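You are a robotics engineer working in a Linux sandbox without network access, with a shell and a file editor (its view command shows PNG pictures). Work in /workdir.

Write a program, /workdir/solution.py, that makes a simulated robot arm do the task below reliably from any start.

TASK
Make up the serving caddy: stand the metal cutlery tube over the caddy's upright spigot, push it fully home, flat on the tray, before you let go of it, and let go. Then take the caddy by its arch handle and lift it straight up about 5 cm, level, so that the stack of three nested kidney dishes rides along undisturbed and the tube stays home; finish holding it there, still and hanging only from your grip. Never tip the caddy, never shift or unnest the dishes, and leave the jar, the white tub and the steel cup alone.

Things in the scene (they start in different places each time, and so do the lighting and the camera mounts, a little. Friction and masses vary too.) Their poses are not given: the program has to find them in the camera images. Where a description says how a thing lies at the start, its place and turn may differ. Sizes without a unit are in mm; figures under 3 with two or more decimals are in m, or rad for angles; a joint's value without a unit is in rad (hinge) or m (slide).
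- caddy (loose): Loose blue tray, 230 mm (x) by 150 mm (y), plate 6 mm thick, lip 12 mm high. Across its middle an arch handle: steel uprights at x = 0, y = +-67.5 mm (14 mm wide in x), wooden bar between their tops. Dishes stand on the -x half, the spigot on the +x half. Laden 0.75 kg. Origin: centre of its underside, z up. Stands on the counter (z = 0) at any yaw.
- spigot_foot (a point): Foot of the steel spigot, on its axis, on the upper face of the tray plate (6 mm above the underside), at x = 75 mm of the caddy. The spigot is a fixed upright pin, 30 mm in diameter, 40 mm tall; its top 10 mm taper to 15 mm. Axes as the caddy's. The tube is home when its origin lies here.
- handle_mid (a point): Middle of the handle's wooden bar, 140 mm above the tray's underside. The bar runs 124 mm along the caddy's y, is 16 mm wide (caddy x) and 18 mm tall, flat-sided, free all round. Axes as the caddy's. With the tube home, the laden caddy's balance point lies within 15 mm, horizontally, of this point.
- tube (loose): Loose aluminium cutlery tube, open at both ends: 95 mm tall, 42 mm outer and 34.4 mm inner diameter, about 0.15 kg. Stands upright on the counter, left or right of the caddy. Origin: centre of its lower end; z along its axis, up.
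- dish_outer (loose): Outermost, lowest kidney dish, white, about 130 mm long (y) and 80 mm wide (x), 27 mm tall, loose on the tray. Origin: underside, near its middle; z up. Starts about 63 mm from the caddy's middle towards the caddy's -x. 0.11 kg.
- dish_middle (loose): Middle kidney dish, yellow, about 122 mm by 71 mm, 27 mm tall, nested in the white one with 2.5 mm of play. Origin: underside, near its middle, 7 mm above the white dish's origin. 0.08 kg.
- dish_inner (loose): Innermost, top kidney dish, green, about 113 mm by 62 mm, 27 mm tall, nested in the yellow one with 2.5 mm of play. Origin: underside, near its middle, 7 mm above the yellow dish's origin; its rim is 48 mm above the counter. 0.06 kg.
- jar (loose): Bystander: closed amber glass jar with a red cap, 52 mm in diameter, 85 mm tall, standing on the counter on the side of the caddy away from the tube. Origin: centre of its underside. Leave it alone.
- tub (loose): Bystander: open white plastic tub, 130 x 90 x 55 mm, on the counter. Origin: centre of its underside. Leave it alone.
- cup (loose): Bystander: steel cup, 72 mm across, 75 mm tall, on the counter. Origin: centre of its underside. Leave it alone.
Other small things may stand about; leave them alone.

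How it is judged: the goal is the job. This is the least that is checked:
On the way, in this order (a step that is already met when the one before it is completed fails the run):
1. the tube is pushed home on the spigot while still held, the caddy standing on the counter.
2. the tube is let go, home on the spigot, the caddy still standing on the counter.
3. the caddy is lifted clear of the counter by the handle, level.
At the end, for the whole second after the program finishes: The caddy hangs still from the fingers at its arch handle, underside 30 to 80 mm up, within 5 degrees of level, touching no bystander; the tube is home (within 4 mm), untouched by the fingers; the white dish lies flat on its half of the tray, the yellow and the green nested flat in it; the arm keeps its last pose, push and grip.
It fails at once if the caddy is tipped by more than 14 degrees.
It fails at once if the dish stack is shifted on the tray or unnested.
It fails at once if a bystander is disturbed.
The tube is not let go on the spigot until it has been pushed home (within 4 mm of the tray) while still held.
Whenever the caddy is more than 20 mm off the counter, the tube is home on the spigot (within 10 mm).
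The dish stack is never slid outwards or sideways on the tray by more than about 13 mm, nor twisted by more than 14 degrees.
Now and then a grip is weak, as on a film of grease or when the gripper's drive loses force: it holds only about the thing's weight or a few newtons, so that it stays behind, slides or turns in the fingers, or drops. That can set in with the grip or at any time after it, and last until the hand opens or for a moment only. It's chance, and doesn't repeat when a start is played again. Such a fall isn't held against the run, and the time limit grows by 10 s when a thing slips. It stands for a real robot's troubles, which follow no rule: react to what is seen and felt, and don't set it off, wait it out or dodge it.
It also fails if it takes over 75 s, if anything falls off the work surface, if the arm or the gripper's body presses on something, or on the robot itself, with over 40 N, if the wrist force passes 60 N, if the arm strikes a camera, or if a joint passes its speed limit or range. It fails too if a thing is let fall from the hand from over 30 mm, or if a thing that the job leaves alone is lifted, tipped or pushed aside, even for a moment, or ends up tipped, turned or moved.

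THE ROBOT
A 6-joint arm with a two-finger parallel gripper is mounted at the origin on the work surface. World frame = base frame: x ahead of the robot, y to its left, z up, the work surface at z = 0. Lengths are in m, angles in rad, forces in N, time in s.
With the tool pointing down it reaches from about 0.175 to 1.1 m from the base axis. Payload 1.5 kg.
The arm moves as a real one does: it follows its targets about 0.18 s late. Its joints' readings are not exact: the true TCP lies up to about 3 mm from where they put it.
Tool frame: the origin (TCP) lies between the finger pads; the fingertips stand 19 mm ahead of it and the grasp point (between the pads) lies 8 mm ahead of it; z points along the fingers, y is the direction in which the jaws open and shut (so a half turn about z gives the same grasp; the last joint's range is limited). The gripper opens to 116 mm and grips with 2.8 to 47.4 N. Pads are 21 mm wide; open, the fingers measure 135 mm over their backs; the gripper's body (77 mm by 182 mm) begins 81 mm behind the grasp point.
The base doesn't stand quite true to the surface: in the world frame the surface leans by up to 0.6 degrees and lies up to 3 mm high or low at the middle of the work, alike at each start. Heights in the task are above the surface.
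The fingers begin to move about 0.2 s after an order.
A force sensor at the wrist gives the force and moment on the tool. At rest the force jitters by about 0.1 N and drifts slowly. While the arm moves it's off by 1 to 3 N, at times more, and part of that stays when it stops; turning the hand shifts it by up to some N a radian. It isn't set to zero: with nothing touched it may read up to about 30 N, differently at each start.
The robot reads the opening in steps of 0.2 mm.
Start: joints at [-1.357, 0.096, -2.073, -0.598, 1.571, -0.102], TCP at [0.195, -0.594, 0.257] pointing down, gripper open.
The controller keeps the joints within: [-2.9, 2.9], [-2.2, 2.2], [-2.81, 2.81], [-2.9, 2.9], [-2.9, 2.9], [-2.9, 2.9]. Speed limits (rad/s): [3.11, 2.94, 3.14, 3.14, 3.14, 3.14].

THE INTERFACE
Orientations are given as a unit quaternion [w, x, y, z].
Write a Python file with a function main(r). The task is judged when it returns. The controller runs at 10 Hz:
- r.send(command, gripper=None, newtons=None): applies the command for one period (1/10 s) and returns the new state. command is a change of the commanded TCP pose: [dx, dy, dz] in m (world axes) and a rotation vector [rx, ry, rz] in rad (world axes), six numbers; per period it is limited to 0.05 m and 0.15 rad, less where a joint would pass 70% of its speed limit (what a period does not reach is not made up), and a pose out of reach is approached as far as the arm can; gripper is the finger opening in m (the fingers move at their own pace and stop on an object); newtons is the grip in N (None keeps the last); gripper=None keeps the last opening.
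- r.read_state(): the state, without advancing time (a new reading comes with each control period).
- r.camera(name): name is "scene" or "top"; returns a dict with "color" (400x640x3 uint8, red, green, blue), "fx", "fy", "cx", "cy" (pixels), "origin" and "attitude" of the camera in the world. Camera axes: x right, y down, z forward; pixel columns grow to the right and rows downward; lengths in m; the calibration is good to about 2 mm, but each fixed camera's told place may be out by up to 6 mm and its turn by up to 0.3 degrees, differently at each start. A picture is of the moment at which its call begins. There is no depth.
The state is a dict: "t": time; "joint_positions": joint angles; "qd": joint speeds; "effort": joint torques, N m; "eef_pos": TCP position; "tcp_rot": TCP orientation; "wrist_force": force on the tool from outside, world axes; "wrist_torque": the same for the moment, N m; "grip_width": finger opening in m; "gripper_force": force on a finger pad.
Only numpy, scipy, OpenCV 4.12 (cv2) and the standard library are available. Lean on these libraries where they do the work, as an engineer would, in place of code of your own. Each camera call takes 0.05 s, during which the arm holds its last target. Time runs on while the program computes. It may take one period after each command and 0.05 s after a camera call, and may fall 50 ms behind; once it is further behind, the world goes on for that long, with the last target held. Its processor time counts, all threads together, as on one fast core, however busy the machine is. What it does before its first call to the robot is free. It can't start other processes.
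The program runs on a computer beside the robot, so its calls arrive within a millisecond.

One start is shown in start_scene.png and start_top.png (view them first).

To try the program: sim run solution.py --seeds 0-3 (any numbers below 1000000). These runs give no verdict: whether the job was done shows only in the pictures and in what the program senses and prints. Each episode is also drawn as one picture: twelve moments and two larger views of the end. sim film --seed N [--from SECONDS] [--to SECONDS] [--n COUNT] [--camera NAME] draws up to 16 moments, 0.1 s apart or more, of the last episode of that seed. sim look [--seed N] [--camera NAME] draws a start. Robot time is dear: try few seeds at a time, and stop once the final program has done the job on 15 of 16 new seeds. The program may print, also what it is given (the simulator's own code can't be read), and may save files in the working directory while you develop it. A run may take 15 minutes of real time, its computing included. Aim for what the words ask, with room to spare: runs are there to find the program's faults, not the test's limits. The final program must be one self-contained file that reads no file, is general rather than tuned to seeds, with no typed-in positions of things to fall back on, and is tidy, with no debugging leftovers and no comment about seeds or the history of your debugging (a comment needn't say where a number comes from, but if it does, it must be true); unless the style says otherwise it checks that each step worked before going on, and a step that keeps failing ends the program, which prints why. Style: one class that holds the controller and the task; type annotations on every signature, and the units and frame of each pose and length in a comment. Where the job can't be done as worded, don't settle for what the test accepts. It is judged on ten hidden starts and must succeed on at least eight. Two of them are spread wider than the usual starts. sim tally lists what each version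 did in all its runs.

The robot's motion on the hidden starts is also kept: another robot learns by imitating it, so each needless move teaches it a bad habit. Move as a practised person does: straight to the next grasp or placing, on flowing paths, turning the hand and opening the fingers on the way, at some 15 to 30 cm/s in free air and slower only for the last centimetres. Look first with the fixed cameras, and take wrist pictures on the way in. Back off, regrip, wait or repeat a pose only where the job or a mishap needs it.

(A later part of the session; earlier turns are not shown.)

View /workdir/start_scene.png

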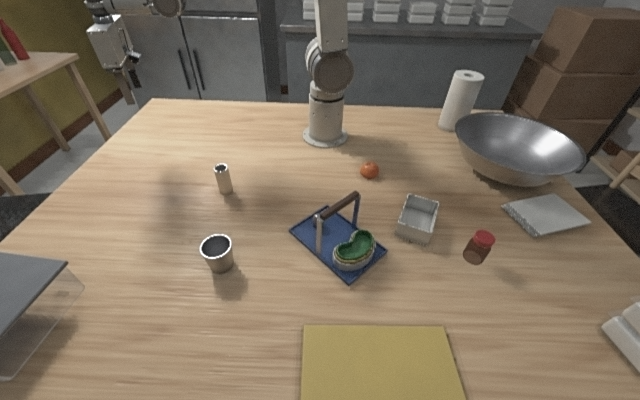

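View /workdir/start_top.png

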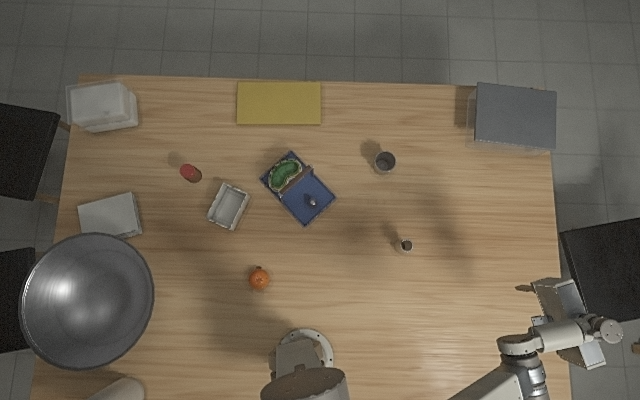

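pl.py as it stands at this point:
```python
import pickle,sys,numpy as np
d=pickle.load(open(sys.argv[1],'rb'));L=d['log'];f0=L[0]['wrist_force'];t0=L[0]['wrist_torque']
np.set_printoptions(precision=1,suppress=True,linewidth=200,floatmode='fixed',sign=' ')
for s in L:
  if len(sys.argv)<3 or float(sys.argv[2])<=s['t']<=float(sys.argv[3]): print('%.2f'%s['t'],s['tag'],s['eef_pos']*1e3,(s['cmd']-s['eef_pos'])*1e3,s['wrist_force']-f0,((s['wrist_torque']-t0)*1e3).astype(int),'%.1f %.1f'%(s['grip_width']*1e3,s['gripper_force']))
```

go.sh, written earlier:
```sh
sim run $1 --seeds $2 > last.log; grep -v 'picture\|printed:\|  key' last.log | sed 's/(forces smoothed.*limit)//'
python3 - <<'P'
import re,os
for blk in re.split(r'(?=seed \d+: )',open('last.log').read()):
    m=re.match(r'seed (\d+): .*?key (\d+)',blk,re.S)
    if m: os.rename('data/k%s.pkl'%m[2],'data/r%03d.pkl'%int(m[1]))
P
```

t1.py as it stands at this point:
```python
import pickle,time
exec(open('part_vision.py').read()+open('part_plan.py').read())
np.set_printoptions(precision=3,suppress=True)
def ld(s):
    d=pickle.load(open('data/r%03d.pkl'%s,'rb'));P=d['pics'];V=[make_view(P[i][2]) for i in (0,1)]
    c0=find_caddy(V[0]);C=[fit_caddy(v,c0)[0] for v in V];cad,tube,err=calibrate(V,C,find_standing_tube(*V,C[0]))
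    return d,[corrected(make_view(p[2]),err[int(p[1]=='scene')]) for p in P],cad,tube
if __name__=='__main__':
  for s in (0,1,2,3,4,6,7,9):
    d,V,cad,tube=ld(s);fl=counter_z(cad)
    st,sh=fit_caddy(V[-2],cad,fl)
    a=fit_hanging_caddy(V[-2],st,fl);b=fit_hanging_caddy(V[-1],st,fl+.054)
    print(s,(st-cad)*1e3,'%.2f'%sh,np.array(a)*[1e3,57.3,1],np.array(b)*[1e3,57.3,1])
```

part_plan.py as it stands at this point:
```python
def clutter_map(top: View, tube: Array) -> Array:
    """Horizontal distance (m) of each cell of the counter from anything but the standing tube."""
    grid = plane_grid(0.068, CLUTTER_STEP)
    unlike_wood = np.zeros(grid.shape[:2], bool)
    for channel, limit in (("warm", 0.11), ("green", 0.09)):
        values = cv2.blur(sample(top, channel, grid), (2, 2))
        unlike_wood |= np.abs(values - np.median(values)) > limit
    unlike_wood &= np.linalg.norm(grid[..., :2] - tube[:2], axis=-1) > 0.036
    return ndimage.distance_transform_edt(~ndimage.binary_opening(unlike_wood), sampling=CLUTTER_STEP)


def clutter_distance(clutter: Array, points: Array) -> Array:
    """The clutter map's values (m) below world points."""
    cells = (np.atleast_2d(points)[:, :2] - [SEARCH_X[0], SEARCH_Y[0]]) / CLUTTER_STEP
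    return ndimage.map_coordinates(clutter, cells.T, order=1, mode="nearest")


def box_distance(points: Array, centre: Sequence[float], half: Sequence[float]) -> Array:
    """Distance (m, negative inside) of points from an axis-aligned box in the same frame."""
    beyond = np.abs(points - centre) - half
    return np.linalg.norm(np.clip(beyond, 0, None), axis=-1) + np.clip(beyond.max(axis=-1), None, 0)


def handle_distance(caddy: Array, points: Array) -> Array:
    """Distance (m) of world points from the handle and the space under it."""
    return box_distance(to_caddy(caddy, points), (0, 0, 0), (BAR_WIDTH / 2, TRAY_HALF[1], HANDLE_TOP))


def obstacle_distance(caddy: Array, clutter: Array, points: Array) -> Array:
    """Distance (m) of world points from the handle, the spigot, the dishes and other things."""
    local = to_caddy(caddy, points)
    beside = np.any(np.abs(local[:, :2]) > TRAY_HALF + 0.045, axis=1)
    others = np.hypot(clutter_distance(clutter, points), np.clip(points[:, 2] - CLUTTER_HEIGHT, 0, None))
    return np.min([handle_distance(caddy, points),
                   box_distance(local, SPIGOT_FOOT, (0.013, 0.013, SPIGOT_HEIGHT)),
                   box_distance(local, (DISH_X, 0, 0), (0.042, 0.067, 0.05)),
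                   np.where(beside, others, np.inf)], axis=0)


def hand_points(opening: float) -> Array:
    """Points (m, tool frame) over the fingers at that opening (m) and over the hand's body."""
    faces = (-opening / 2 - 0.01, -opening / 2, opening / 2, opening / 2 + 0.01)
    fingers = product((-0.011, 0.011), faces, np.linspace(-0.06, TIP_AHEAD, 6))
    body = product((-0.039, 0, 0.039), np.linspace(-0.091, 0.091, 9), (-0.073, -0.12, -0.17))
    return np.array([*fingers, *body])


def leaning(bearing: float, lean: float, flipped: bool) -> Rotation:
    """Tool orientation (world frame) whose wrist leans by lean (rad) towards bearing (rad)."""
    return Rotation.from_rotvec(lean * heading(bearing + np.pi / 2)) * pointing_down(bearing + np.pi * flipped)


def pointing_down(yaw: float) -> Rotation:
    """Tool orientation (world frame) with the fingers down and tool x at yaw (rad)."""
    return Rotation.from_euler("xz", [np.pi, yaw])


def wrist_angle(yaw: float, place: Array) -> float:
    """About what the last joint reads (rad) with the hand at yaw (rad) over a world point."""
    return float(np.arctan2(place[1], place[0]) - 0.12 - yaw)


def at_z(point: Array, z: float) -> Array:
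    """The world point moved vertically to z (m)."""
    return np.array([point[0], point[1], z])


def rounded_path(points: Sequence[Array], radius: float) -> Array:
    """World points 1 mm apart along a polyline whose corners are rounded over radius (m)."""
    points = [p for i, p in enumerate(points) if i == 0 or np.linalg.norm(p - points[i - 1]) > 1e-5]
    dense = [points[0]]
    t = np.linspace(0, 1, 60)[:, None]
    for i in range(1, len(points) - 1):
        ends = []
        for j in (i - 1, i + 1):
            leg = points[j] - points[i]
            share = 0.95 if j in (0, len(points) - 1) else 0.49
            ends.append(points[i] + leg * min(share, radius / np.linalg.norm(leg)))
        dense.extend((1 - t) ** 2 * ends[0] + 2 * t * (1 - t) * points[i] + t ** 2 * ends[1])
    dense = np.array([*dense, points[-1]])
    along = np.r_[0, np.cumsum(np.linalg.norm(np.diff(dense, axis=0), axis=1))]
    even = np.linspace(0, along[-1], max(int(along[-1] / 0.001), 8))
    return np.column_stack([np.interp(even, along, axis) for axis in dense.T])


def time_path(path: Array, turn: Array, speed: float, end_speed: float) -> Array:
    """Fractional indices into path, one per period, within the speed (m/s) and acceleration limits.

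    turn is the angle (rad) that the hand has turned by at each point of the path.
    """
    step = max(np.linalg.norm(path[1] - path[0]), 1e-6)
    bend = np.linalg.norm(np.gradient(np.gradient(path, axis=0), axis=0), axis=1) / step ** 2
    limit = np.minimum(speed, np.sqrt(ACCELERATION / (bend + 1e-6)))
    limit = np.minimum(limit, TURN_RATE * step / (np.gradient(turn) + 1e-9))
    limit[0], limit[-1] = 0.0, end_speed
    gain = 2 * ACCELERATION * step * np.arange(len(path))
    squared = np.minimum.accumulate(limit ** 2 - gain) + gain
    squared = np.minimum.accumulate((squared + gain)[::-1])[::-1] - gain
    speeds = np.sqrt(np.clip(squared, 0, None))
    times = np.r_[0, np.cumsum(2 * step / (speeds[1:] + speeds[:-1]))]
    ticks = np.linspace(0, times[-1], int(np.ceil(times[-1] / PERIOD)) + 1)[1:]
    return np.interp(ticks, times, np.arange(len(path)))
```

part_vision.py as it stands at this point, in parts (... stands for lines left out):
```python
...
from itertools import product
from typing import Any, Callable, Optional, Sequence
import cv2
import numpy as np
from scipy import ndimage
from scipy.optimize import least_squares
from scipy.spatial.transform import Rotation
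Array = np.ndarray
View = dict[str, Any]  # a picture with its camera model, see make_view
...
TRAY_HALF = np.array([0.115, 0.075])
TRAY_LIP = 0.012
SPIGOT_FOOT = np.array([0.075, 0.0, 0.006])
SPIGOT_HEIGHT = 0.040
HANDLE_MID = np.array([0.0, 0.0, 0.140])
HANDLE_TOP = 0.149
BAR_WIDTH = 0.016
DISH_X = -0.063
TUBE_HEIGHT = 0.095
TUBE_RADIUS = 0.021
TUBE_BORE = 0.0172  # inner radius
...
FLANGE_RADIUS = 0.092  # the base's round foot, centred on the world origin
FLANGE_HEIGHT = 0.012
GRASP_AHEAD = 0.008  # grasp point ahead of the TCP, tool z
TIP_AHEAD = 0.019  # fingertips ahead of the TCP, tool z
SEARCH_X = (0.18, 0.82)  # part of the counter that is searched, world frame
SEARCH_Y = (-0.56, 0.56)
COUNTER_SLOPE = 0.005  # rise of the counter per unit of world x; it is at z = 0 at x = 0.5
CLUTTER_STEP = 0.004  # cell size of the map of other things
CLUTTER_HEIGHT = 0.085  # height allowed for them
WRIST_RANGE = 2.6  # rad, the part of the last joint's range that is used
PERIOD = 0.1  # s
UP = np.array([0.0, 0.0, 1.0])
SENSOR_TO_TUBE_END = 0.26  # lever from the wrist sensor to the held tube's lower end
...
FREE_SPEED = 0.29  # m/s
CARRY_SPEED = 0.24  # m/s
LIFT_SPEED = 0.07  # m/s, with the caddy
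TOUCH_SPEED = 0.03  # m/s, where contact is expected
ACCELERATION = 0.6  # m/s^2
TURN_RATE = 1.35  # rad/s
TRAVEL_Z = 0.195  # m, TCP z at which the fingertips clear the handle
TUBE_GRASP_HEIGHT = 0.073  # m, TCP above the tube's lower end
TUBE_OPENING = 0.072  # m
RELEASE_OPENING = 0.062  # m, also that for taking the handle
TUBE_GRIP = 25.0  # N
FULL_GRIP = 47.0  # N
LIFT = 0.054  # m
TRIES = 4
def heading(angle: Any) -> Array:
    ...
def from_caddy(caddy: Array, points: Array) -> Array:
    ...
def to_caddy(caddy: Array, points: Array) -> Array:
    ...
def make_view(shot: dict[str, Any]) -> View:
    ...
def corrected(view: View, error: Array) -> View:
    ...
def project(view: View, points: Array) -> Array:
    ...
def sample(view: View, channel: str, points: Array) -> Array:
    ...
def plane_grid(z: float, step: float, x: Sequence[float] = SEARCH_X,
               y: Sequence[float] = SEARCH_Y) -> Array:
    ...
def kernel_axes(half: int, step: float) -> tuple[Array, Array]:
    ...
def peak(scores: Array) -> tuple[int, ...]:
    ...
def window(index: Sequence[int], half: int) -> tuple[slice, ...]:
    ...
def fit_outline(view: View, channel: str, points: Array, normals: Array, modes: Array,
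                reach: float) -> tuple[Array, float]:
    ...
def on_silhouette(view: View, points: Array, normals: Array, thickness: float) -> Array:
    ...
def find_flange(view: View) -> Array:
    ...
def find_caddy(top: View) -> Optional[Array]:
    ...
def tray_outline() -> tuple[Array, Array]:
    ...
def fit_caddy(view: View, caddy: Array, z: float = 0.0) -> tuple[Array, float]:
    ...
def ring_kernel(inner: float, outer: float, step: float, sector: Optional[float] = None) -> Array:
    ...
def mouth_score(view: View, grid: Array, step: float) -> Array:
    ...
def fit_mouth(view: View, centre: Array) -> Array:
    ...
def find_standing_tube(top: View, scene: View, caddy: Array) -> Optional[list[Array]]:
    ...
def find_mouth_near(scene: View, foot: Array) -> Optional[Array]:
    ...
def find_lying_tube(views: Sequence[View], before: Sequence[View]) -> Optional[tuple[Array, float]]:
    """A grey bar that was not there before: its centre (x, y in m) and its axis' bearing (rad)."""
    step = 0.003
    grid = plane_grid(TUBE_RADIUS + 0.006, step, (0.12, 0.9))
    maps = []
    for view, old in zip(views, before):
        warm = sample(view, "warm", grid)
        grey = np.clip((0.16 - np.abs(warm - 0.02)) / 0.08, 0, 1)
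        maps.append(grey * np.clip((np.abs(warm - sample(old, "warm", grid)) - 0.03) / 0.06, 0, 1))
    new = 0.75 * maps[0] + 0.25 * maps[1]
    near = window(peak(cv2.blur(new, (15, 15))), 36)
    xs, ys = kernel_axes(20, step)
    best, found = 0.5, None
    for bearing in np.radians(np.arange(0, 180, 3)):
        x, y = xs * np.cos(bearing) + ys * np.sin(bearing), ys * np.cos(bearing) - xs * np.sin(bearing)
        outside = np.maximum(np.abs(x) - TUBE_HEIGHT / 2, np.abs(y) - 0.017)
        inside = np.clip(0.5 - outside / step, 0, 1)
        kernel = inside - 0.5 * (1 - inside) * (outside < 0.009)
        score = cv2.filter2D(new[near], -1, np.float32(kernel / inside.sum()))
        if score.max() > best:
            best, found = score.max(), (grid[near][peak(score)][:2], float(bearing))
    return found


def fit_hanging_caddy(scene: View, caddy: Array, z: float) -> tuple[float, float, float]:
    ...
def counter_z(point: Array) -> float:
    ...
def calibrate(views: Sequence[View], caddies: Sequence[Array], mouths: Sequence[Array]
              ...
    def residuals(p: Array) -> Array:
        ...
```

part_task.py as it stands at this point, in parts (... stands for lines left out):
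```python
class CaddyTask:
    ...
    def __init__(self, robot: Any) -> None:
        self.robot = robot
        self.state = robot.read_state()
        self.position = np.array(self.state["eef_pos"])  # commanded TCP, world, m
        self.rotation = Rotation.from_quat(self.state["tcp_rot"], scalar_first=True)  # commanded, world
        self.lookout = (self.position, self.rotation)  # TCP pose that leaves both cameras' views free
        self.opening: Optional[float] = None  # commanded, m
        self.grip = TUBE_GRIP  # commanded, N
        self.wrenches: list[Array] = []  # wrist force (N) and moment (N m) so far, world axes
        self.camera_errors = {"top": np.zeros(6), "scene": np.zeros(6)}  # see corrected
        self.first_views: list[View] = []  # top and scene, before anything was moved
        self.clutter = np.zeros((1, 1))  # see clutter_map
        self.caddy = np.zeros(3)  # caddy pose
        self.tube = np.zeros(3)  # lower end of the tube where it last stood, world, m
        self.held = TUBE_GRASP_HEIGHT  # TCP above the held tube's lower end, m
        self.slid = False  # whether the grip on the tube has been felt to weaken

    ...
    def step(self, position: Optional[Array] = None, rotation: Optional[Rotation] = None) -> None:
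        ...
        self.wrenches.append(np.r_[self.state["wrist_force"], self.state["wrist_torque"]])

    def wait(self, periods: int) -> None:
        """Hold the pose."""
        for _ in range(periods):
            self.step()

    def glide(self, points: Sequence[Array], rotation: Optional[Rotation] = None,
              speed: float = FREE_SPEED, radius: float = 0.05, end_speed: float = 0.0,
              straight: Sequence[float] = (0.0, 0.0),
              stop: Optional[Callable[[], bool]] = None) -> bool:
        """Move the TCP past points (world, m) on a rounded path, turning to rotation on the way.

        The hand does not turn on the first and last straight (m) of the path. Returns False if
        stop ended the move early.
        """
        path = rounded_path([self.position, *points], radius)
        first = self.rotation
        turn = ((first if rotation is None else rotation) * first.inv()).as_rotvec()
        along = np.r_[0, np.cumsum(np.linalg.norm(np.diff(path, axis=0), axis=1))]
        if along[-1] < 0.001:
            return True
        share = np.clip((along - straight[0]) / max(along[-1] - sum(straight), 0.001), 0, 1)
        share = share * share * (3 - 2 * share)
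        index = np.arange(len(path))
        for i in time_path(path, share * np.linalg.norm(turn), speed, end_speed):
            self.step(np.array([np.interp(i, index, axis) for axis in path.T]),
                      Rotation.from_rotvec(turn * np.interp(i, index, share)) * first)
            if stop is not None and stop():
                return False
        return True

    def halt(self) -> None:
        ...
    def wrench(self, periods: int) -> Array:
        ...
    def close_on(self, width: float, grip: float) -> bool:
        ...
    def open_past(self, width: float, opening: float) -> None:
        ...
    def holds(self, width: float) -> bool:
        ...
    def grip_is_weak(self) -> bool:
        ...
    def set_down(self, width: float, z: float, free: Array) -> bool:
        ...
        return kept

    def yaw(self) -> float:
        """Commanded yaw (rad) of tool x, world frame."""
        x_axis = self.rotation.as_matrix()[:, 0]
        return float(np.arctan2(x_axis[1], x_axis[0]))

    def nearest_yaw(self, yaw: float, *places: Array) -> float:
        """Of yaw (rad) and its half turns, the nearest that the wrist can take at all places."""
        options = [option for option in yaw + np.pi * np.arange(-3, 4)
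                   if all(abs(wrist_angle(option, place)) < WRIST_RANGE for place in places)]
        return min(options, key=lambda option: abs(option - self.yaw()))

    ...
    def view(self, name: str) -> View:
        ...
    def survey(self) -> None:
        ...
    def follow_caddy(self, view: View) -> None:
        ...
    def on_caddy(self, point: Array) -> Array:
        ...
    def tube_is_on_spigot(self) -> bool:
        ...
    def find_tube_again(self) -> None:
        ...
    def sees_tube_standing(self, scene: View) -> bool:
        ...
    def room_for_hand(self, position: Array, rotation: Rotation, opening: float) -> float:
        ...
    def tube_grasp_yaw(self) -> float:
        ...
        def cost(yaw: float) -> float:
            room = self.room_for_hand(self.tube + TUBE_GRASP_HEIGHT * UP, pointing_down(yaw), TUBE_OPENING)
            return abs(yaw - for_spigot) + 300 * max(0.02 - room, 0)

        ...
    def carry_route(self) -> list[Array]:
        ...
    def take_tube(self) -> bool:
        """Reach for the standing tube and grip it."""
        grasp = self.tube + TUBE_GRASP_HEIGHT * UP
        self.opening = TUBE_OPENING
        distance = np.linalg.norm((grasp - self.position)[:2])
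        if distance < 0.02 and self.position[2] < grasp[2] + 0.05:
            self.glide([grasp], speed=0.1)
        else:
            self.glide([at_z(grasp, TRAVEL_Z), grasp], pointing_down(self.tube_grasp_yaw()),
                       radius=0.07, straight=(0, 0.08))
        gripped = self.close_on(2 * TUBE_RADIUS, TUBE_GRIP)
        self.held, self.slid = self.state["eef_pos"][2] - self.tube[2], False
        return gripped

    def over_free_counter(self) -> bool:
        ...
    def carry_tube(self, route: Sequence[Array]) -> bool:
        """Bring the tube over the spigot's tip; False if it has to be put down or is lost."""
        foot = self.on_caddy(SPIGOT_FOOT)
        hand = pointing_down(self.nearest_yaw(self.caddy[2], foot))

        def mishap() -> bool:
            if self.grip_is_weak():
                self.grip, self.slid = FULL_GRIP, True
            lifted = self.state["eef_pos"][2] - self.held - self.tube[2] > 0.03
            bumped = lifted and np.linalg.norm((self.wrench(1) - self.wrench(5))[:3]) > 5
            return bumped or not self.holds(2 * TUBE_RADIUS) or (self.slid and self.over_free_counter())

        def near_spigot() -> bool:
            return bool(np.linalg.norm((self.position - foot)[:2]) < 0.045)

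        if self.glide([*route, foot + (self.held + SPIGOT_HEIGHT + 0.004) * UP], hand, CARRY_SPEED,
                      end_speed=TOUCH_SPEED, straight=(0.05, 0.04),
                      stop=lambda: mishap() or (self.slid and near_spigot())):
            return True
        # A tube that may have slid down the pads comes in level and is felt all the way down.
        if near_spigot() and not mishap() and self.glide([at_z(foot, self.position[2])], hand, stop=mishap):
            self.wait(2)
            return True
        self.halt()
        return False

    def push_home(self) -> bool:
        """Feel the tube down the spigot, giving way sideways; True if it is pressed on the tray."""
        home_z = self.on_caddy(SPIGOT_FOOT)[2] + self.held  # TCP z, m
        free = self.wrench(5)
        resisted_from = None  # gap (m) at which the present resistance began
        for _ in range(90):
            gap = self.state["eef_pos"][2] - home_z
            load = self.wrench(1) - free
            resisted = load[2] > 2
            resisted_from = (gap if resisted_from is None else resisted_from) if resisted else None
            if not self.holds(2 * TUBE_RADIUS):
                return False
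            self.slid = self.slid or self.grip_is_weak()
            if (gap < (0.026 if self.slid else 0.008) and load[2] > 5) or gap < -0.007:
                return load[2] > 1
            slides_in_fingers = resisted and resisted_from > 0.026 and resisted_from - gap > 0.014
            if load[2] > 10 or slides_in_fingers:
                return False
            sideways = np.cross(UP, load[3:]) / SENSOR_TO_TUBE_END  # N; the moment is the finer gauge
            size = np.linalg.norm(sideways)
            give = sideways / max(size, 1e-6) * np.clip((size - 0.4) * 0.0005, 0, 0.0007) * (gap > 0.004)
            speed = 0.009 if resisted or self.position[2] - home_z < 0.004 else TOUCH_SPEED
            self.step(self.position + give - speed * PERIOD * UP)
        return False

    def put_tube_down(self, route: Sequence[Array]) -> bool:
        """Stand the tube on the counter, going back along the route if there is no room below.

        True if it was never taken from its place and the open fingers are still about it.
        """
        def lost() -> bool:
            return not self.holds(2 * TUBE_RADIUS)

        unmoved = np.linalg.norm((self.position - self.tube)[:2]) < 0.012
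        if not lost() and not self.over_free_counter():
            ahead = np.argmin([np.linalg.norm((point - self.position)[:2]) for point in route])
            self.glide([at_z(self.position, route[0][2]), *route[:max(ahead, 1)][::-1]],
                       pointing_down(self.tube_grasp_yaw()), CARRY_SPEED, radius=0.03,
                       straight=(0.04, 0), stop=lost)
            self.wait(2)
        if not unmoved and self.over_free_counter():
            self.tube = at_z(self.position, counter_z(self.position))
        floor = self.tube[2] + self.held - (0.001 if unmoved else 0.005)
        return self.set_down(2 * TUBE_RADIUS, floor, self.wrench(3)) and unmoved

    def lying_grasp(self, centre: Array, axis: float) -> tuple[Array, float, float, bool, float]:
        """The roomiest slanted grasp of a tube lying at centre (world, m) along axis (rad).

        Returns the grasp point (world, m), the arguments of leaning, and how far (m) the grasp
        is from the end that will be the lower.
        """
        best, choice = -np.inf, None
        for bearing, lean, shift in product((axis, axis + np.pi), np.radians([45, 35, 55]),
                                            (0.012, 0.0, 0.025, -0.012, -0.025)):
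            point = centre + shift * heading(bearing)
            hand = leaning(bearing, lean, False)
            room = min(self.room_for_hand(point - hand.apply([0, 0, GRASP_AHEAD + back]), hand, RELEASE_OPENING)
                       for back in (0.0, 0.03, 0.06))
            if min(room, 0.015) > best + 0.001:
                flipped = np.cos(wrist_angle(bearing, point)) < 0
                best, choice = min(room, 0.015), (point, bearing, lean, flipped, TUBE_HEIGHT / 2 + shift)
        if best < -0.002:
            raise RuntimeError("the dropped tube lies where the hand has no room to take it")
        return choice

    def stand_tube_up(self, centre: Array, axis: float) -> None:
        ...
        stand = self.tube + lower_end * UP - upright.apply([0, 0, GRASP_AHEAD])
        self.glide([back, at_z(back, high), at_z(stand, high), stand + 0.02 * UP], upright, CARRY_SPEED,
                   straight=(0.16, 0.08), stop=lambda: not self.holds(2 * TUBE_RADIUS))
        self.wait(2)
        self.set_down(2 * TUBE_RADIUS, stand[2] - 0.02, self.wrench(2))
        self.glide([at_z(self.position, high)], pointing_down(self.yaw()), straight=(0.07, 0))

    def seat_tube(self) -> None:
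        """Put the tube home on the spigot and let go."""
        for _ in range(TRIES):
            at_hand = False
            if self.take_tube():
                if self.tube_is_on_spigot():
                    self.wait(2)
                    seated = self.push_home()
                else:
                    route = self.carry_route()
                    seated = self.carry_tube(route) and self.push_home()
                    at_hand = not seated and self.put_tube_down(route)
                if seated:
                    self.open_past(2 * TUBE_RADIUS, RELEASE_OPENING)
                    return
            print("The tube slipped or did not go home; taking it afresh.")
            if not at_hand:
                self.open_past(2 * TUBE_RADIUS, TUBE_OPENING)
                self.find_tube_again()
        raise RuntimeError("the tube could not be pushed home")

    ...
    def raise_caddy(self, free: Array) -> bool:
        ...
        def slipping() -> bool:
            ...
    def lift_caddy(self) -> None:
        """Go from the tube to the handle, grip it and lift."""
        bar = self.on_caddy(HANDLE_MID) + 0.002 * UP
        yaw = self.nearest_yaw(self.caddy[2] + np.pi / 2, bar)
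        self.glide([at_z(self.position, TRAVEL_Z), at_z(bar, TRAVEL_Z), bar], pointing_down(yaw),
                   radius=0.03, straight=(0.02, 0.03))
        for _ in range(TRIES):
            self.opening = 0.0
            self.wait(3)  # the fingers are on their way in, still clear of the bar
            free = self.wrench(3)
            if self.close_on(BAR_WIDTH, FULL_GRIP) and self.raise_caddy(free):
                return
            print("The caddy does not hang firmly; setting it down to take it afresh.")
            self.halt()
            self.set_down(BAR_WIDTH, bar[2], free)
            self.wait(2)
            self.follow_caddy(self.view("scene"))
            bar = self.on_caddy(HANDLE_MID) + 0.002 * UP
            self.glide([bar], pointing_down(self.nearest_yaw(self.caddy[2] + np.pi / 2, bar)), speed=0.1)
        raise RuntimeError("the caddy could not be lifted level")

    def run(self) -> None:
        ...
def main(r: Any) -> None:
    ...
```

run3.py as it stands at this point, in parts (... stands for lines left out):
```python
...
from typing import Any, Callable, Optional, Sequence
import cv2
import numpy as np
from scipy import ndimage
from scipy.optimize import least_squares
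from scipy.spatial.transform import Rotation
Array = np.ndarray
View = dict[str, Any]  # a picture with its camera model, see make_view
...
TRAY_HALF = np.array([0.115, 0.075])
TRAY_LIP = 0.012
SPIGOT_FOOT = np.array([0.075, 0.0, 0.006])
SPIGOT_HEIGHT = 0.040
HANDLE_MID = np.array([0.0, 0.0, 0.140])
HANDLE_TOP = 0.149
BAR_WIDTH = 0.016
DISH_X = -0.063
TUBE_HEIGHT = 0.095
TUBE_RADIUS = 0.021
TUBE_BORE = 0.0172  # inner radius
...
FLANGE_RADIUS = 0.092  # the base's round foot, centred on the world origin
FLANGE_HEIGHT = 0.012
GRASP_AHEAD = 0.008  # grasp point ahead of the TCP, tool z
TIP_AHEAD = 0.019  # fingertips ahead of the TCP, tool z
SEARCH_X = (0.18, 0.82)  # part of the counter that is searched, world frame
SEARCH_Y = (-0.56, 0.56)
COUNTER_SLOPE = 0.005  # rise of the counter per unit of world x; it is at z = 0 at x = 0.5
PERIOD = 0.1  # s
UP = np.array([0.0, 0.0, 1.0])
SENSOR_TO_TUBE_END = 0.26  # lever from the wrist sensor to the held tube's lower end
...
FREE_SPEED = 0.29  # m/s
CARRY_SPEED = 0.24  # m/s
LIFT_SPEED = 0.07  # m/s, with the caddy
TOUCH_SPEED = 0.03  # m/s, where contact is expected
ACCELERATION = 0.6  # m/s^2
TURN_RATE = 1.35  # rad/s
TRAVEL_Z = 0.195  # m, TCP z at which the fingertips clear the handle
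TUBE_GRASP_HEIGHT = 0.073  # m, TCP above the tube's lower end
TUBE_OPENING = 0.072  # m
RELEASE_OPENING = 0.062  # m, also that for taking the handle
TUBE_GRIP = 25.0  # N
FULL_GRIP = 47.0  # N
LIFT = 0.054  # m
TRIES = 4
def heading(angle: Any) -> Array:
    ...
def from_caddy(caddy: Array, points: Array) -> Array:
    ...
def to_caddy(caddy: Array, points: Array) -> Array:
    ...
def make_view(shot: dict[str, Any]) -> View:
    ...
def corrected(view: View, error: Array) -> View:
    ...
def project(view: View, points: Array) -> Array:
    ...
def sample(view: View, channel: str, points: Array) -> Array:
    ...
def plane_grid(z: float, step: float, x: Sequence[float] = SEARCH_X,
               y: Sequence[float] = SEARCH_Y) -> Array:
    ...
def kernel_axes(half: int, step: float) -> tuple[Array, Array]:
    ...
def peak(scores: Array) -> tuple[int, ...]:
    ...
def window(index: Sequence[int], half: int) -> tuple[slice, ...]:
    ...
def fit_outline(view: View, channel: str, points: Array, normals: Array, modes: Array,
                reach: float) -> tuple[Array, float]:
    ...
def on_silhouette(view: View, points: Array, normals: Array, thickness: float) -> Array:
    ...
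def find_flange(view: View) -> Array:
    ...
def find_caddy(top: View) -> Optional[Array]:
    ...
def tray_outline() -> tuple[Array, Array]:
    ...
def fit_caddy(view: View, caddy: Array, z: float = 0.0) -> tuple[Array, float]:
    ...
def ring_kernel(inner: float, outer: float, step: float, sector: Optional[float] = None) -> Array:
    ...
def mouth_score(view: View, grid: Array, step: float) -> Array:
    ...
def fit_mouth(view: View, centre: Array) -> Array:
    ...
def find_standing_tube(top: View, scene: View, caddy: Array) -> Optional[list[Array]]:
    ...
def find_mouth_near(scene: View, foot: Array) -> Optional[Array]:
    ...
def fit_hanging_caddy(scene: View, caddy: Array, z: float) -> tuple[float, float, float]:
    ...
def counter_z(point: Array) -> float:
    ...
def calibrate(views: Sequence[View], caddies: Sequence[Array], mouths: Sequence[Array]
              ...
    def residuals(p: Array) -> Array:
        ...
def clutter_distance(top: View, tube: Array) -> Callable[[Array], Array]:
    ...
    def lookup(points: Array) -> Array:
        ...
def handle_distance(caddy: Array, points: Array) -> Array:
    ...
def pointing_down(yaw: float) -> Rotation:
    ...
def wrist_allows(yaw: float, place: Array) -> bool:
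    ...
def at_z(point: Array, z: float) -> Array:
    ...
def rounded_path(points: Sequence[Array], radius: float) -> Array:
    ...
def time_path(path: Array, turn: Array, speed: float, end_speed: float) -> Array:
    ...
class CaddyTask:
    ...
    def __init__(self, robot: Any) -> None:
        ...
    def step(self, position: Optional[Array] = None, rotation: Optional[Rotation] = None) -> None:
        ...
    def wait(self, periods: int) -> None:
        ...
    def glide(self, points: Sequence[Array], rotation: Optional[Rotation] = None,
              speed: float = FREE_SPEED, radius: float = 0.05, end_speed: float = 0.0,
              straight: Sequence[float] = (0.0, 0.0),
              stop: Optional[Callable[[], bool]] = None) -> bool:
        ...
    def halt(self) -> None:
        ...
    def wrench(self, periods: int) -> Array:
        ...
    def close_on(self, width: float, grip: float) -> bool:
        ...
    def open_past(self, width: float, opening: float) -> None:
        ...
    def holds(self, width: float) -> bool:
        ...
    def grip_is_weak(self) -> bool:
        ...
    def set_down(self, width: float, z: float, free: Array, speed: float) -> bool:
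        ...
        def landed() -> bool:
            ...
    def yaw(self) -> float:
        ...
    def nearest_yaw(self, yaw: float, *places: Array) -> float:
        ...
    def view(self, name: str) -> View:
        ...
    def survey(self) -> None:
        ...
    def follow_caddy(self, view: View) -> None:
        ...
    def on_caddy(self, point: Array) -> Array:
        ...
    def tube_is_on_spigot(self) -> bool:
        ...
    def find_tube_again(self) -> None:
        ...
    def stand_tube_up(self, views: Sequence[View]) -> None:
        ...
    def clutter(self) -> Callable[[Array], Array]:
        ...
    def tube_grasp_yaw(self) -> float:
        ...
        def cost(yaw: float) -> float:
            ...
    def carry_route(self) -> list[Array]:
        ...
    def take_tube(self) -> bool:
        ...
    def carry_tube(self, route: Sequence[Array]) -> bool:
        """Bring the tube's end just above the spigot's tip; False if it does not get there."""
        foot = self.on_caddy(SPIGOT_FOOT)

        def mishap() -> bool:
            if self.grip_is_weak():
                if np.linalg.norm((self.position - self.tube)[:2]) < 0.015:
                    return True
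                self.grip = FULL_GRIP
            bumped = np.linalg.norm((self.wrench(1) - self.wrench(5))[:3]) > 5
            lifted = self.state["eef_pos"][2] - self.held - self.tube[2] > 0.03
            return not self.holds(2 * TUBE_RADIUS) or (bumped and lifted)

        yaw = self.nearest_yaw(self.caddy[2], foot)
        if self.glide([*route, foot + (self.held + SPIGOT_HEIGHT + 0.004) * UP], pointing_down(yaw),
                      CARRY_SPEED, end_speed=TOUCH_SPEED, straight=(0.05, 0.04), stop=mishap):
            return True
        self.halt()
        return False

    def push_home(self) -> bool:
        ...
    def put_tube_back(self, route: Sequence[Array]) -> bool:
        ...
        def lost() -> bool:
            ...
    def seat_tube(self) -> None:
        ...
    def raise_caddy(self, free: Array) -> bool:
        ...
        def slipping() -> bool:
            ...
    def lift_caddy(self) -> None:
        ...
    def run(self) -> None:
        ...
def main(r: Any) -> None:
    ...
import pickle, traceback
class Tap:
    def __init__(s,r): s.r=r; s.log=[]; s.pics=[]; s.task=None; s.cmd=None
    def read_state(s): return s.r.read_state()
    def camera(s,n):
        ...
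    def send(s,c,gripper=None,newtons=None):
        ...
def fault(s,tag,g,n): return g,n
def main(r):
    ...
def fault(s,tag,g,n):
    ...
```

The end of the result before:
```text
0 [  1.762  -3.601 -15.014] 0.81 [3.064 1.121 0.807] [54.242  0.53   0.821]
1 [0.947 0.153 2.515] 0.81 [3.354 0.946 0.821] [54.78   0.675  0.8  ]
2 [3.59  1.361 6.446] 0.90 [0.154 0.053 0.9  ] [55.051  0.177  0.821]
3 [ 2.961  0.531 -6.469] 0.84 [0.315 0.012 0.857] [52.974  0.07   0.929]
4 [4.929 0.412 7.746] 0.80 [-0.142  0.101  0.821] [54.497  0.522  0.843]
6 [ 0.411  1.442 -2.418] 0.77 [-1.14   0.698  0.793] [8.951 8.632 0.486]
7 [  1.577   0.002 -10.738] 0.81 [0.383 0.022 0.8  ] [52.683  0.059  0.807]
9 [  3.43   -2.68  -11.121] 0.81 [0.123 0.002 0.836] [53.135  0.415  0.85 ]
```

```bash
cd /workdir; python3 - <<'E'
def rep(s,a,b):
    assert s.count(a)==1,(a,s.count(a)); return s.replace(a,b)
def body(s,start,end,new):
    i=s.index(start); j=s.index(end,i); return s[:i]+new+s[j:]
s=open('part_vision.py').read()+"\n"+open('part_plan.py').read()+open('part_task.py').read()
s=body(s,"def leaning(","def wrist_angle(",'''def tool_rotation(yaw: float, pitch: float = 0.0) -> Rotation:
    """Tool orientation (world frame): fingers down, wrist leaning by pitch towards yaw (rad)."""
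    return Rotation.from_euler("xyz", [np.pi, pitch, yaw])


''')
s=rep(s,"plane_grid(TUBE_RADIUS + 0.006, step, (0.12, 0.9))","plane_grid(TUBE_RADIUS + 0.006, step)")
s=body(s,'        self.rotation = Rotation.from_quat(self.state','        self.opening: Opt','''        x_axis = Rotation.from_quat(self.state["tcp_rot"], scalar_first=True).as_matrix()[:, 0]
        self.angles = np.array([np.arctan2(x_axis[1], x_axis[0]), 0.0])  # commanded, see tool_rotation
        self.lookout = (self.position, self.angles[0])  # TCP place and yaw out of the cameras' way
''')
s=body(s,"    def step(","    def wait(",'''    def step(self, position: Optional[Array] = None, angles: Optional[Array] = None) -> None:
        """Command a TCP position (world, m) and (yaw, pitch) (rad) for one period; by default the last."""
        position = self.position if position is None else position
        angles = self.angles if angles is None else angles
        turn = (tool_rotation(*angles) * tool_rotation(*self.angles).inv()).as_rotvec()
        self.state = self.robot.send(np.r_[position - self.position, turn],
                                     gripper=self.opening, newtons=self.grip)
        self.position, self.angles = position, angles
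        self.wrenches.append(np.r_[self.state["wrist_force"], self.state["wrist_torque"]])

''')
s=body(s,"    def glide(","    def halt(",'''    def glide(self, points: Sequence[Array], yaw: Optional[float] = None, pitch: float = 0.0,
              speed: float = FREE_SPEED, end_speed: float = 0.0, radius: float = 0.05,
              straight: Sequence[float] = (0.0, 0.0),
              stop: Optional[Callable[[], bool]] = None) -> bool:
        """Move the TCP past points (world, m) on a rounded path, turning to yaw and pitch (rad).

        Speeds are in m/s. The hand does not turn on the first and last straight (m) of the path.
        Returns False if stop ended the move early.
        """
        path = rounded_path([self.position, *points], radius)
        along = np.r_[0, np.cumsum(np.linalg.norm(np.diff(path, axis=0), axis=1))]
        if along[-1] < 0.001:
            return True
        first = self.angles
        turn = np.array([first[0] if yaw is None else yaw, pitch]) - first
        margins = np.array(straight) * min(1, 0.85 * along[-1] / max(sum(straight), 1e-6))
        share = np.clip((along - margins[0]) / (along[-1] - margins.sum()), 0, 1)
        share = share * share * (3 - 2 * share)
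        effort = np.linalg.norm(turn * [1, 2])  # pitching swings the whole arm, so it goes at half rate
        index = np.arange(len(path))
        for i in time_path(path, share * effort, speed, end_speed):
            self.step(np.array([np.interp(i, index, axis) for axis in path.T]),
                      first + turn * np.interp(i, index, share))
            if stop is not None and stop():
                return False
        return True

''')
s=body(s,"    def yaw(","    def nearest_yaw(","")
s=rep(s,"abs(option - self.yaw())","abs(option - self.angles[0])")
s=rep(s,"self.tube + TUBE_GRASP_HEIGHT * UP, pointing_down(yaw), TUBE_OPENING","self.tube + TUBE_GRASP_HEIGHT * UP, tool_rotation(yaw), TUBE_OPENING")
s=rep(s,'''grasp], pointing_down(self.tube_grasp_yaw()),
                       radius=0.07, straight=(0, 0.08))''','''grasp], self.tube_grasp_yaw(), radius=0.07,
                       straight=(0, 0.08))''')
s=rep(s,"hand = pointing_down(self.nearest_yaw(self.caddy[2], foot))","yaw = self.nearest_yaw(self.caddy[2], foot)")
s=rep(s,"* UP], hand, CARRY_SPEED,\n","* UP], yaw, speed=CARRY_SPEED,\n")
s=rep(s,"self.position[2])], hand, stop=mishap)","self.position[2])], yaw, stop=mishap)")
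s=rep(s,'''            if load[2] > 10 or slides_in_fingers:
''','''            if load[2] > 10 or slides_in_fingers:
                self.halt()
''')
s=body(s,"            ahead = np.argmin(","            self.tube = at_z(self.position, counter_z(self.position))",'''            nearest = np.argmin([np.linalg.norm((point - self.position)[:2]) for point in route])
            back = route[:min(nearest + 1, len(route) - 1)][::-1]
            z = max(route[0][2], self.position[2] + 0.065)
            self.glide([at_z(point, z) for point in (self.position, *back)], self.tube_grasp_yaw(),
                       speed=CARRY_SPEED, radius=0.02, straight=(0.06, 0), stop=lost)
            self.wait(2)
        elif not lost() and not unmoved:
''')
s=body(s,"    def lying_grasp(","    def seat_tube(",'''    def lying_grasp(self, centre: Array, yaw: float) -> tuple[float, float]:
        """The roomiest slanted grasp of a tube lying at centre (world, m) along yaw (rad).

        Returns the hand's pitch (rad) and the grasp's distance (m) from the centre along yaw.
        """
        best, choice = -np.inf, (0.0, 0.0)
        for lean, shift, side in product(np.radians([45, 35, 55]), (0.012, 0, 0.025, -0.012, -0.025), (1, -1)):
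            point, hand = centre + side * shift * heading(yaw), tool_rotation(yaw, side * lean)
            way_in = [point - hand.apply([0, 0, GRASP_AHEAD + back]) for back in (0.0, 0.03, 0.06)]
            room = min(0.015, *(self.room_for_hand(tcp, hand, RELEASE_OPENING) for tcp in way_in))
            if room > best + 0.001:
                best, choice = room, (side * lean, side * shift)
        if best < -0.002:
            raise RuntimeError("the dropped tube lies where the hand has no room to take it")
        return choice

    def free_place(self, near: Array) -> Array:
        """A point on the counter (world, m) near the given one with room for a leaning hand."""
        places = plane_grid(0, 0.02, (0.42, 0.66), (-0.4, 0.4)).reshape(-1, 3)
        room = np.minimum(clutter_distance(self.clutter, places), handle_distance(self.caddy, places) - 0.08)
        place = places[np.argmax(np.minimum(room, 0.1) - 0.1 * np.linalg.norm(places - near, axis=1))]
        return at_z(place, counter_z(place))

    def stand_tube_up(self, centre: Array, axis: float) -> None:
        """Take the tube lying at centre (x, y in m) along axis (rad) aslant, and stand it up."""
        on_tray = np.all(np.abs(to_caddy(self.caddy, at_z(centre, 0))[:2]) < TRAY_HALF)
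        centre = at_z(centre, counter_z(centre) + on_tray * SPIGOT_FOOT[2] + TUBE_RADIUS + 0.004)
        yaw = axis + np.pi * np.round(wrist_angle(axis, centre) / np.pi)
        pitch, shift = self.lying_grasp(centre, yaw)
        fingers = tool_rotation(yaw, pitch).apply(UP)  # direction in which they point
        grasp = centre + shift * heading(yaw) - GRASP_AHEAD * fingers
        back, high = grasp - 0.06 * fingers, TRAVEL_Z + 0.03
        self.opening = RELEASE_OPENING
        self.glide([at_z(back, high), back, grasp], yaw, pitch, radius=0.03, straight=(0, 0.2))
        self.wait(1)
        if not self.close_on(2 * TUBE_RADIUS, TUBE_GRIP):
            self.open_past(2 * TUBE_RADIUS, RELEASE_OPENING)
            self.glide([back, at_z(back, high)], radius=0.02, straight=(0.15, 0))
            return
        self.tube = self.free_place(centre)
        upright = pitch - np.sign(pitch) * np.pi / 2
        stand = (self.tube + (TUBE_HEIGHT / 2 + np.sign(pitch) * shift) * UP
                 - tool_rotation(yaw, upright).apply(GRASP_AHEAD * UP))
        self.glide([back, at_z(back, high), at_z(stand, high), stand + 0.02 * UP], yaw, upright,
                   speed=CARRY_SPEED, straight=(0.16, 0.06), stop=lambda: not self.holds(2 * TUBE_RADIUS))
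        self.wait(2)
        self.set_down(2 * TUBE_RADIUS, stand[2] - 0.02, self.wrench(2))
        self.glide([at_z(self.position, high + 0.02)], straight=(0.07, 0))

''')
s=rep(s,'''bar], pointing_down(yaw),
                   radius=0.03, straight=(0.02, 0.03))''','''bar], yaw, radius=0.03,
                   straight=(0.02, 0.03))''')
s=rep(s,"pointing_down(self.nearest_yaw(self.caddy[2] + np.pi / 2, bar))","self.nearest_yaw(self.caddy[2] + np.pi / 2, bar)")
assert 'pointing_down' not in s
open('solution.py','w').write(s)
E
cat solution.py harness.py f_drop.py > run3.py; bash go.sh run3.py 10,15,21,23
```

```text
seed 10: ran (36.86 s, 1.16 s of it while the program computed)
  peaks : {'wrist_N': 17.25, 'joint_speed': 0.64}
    The tube slipped or did not go home; taking it afresh.
    The caddy hangs 52 mm up, 0.3 degrees from level.
seed 15: ran (35.79 s, 0.99 s of it while the program computed)
  peaks : {'wrist_N': 52.94, 'joint_speed': 0.49}
    The tube slipped or did not go home; taking it afresh.
    The caddy hangs 59 mm up, 1.3 degrees from level.
seed 21: ran (33.52 s, 1.12 s of it while the program computed)
  peaks : {'wrist_N': 18.26, 'joint_speed': 0.51}
    The tube slipped or did not go home; taking it afresh.
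    The caddy hangs 53 mm up, 0.6 degrees from level.
seed 23: ran (15.13 s, 1.18 s of it while the program computed)
  peaks : {'wrist_N': 7.56, 'joint_speed': 0.27}
    The tube slipped or did not go home; taking it afresh.
    FAILED RuntimeError('the dropped tube lies where the hand has no room to take it')
4 run
```

```bash
cd /workdir; cat last.log | grep picture; python3 pl.py data/r015.pkl | awk '{print $1,$2}' | uniq -f1; python3 pl.py data/r015.pkl 13.5 17; python3 - <<'E'
import pickle,numpy as np
for s in (10,15,21):
    L=pickle.load(open('data/r%03d.pkl'%s,'rb'))['log'];F=np.array([l['wrist_force'] for l in L]);n=np.linalg.norm(F-F[0],axis=1);q=np.array([l['joint_positions'] for l in L]);qd=abs(np.array([l['qd'] for l in L]))
    print(s,n.max(),L[n.argmax()]['t'],q.min(0).round(2),q.max(0).round(2),qd.max(0).round(2),L[qd.max(1).argmax()]['t'],L[qd.max(1).argmax()]['tag'])
E
sim film --seed 15 --from 12 --to 28 --n 16
```

```text
seed 10 drawn, picture: /workdir/pics/film_43_10.png
seed 15 drawn, picture: /workdir/pics/film_43_15.png
seed 21 drawn, picture: /workdir/pics/film_43_21.png
seed 23 drawn, picture: /workdir/pics/film_43_23.png
1.03 take_tube/glide
5.03 take_tube/close_on
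5.63 carry_tube/glide
7.03 carry_tube/halt
7.13 set_down/halt
7.23 set_down/open_past
7.73 seat_tube/open_past
7.83 find_tube_again/glide
8.33 find_tube_again/wait
8.58 find_tube_again/glide
11.58 find_tube_again/wait
12.04 stand_tube_up/glide
15.84 stand_tube_up/wait
15.94 stand_tube_up/close_on
16.44 stand_tube_up/glide
20.34 stand_tube_up/wait
20.54 stand_tube_up/set_down
21.54 set_down/halt
21.64 set_down/open_past
21.94 stand_tube_up/glide
24.14 find_tube_again/wait
24.39 take_tube/glide
25.59 take_tube/close_on
26.19 carry_tube/glide
27.89 seat_tube/push_home
30.09 seat_tube/open_past
30.39 lift_caddy/glide
32.39 lift_caddy/wait
32.69 lift_caddy/close_on
33.14 raise_caddy/glide
34.04 lift_caddy/raise_caddy
13.54 stand_tube_up/glide [ 323.6 -285.2  241.9] [18.9 47.7 -3.3] [-0.7 -0.1 -0.8] [ 277  162   63] 61.9 0.0
13.64 stand_tube_up/glide [ 334.6 -259.0  240.5] [18.8 47.9 -3.3] [ 0.3  0.0 -0.1] [ 302  191   87] 61.9 0.0
13.74 stand_tube_up/glide [ 345.6 -232.9  239.2] [18.7 48.0 -3.2] [ 0.0 -0.1 -0.7] [ 313  234   94] 61.9 0.0
13.84 stand_tube_up/glide [ 356.6 -206.8  237.8] [18.7 48.2 -3.2] [-0.3 -0.2 -0.4] [ 292  262  102] 61.9 0.0
13.94 stand_tube_up/glide [ 367.9 -180.8  238.4] [18.3 48.6 -5.1] [-0.4  0.9  0.1] [ 303  314  103] 61.9 0.0
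14.04 stand_tube_up/glide [ 380.1 -155.3  238.5] [17.0 49.4 -6.6] [-0.7  0.8 -0.2] [ 293  350  114] 61.9 0.0
14.14 stand_tube_up/glide [ 393.3 -130.0  238.2] [14.8 50.4 -7.6] [ 0.5  0.0 -0.9] [ 294  371  120] 61.9 0.0
14.24 stand_tube_up/glide [ 406.0 -104.2  237.6] [13.0 50.8 -8.3] [ 0.1 -1.0  0.4] [ 273  388  131] 61.9 0.0
14.34 stand_tube_up/glide [416.7 -77.4 235.3] [13.1 50.0 -7.3] [ 1.2 -0.5  0.1] [ 262  398  138] 61.9 0.0
14.44 stand_tube_up/glide [424.5 -50.5 230.5] [14.3 44.9 -3.7] [-0.4  0.9  0.1] [ 265  473  143] 61.9 0.0
14.54 stand_tube_up/glide [433.0 -26.4 227.9] [12.6 37.3 -2.6] [-0.6 -0.4  0.6] [ 267  451  145] 61.9 0.0
14.64 stand_tube_up/glide [441.4  -6.4 226.9] [ 8.7 28.2 -6.8] [-0.0 -0.1 -0.3] [ 262  413  159] 61.9 0.0
14.74 stand_tube_up/glide [ 447.9    8.7  224.7] [  4.9  19.6 -13.9] [ 0.1 -0.5  0.2] [ 278  429  160] 61.9 0.0
14.84 stand_tube_up/glide [ 452.4   19.1  219.3] [  1.6  11.9 -22.8] [ 0.1  0.2  0.7] [ 259  444  157] 61.9 0.0
14.94 stand_tube_up/glide [ 455.3   25.1  209.5] [ -1.3   5.9 -33.4] [ 0.4 -0.2  0.6] [ 264  432  151] 61.9 0.0
15.04 stand_tube_up/glide [ 456.9   27.7  194.4] [ -2.9   3.3 -44.4] [ 0.3 -0.0  0.8] [ 245  444  159] 61.9 0.0
15.14 stand_tube_up/glide [ 457.9   28.3  173.5] [ -3.9   2.7 -51.6] [ 0.5  0.4  0.9] [ 217  455  152] 61.9 0.0
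15.24 stand_tube_up/glide [ 458.4   28.4  148.0] [ -2.6   2.6 -50.1] [-0.1  0.5  0.6] [ 233  473  136] 61.9 0.0
15.34 stand_tube_up/glide [ 459.1   28.4  121.6] [  3.9   2.6 -45.5] [-0.2  0.1  0.6] [ 234  486  141] 61.9 0.0
15.44 stand_tube_up/glide [ 462.6   28.4   97.5] [ 10.9   2.6 -38.8] [-0.4 -0.5  0.9] [ 219  495  139] 61.9 0.0
15.54 stand_tube_up/glide [ 469.6   28.3   77.1] [ 12.1   2.7 -30.3] [-0.3  0.0  0.2] [ 230  473  139] 61.9 0.0
15.64 stand_tube_up/glide [ 478.0   28.3   61.7] [  8.8   2.7 -21.9] [-0.5  0.4 -0.4] [ 235  464  147] 61.9 0.0
15.74 stand_tube_up/glide [ 484.8   28.4   51.2] [  3.6   2.6 -13.8] [ 0.3  0.1 -0.6] [ 234  451  142] 61.9 0.0
15.84 stand_tube_up/wait [ 489.5   28.3   45.6] [-1.1  2.7 -8.2] [ 0.1  0.2 -0.2] [ 230  448  135] 61.9 0.0
15.94 stand_tube_up/close_on [ 492.3   28.3   43.3] [-3.9  2.7 -5.9] [-0.0 -0.4  0.3] [ 240  461  139] 61.9 0.0
16.04 stand_tube_up/close_on [ 493.6   28.4   42.5] [-5.2  2.6 -5.1] [-0.2 -0.2 -0.0] [ 240  453  146] 61.9 0.0
16.14 stand_tube_up/close_on [ 494.1   28.5   42.0] [-5.7  2.5 -4.6] [-0.2 -0.0  0.3] [ 224  455  136] 53.9 0.0
16.24 stand_tube_up/close_on [ 494.4   28.4   41.6] [-6.0  2.6 -4.2] [-0.2 -0.1  0.8] [ 206  394  125] 43.3 24.2
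16.34 stand_tube_up/close_on [ 494.7   28.4   41.5] [-6.2  2.6 -4.2] [-0.7  0.1  2.0] [ 216  317  137] 43.3 24.2
16.44 stand_tube_up/glide [ 494.7   28.4   41.5] [-8.0  2.6 -1.8] [-0.9 -0.1  2.9] [ 217  274  158] 43.3 24.2
16.54 stand_tube_up/glide [ 494.8   28.4   41.6] [-13.0   2.6   5.3] [-0.8  0.2  0.4] [ 227  456  150] 43.3 24.2
16.64 stand_tube_up/glide [ 493.6   28.5   45.6] [-19.4   2.5  13.5] [ 0.8 -0.2 -1.3] [ 213  520  124] 43.0 24.2
16.74 stand_tube_up/glide [ 487.0   29.2   54.2] [-21.6   1.8  23.1] [-0.2  0.3 -2.1] [ 229  596  135] 43.0 24.2
16.84 stand_tube_up/glide [ 479.0   30.0   68.2] [-20.8   1.0  31.4] [-0.3 -0.3 -1.8] [ 227  604  137] 43.0 24.2
16.94 stand_tube_up/glide [ 471.7   30.8   86.7] [-17.1   0.2  36.2] [-0.7 -0.3 -1.8] [ 219  590  137] 43.0 24.2
10 18.555300688106126 22.7083 [-1.36 -0.58 -2.78 -2.75  1.34 -2.42] [ 0.56  0.97 -1.95  0.22  2.    0.  ] [0.87 1.53 0.48 2.02 0.41 1.29] 21.2083 stand_tube_up/glide
15 53.9596180997143 21.5417 [-1.36 -0.63 -2.81 -2.43  1.56 -0.36] [ 0.41  0.83 -1.95  0.16  1.76  1.9 ] [0.86 1.36 0.54 1.52 0.25 1.3 ] 17.6417 stand_tube_up/glide
21 19.273686340789492 27.9167 [-1.36 -0.03 -2.36 -1.54  0.8  -0.1 ] [ 0.04  0.59 -1.97 -0.01  2.21  2.45] [0.53 0.56 0.31 0.6  0.67 1.61] 2.0667 take_tube/glide
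picture: /workdir/pics/part_1_15.png
```

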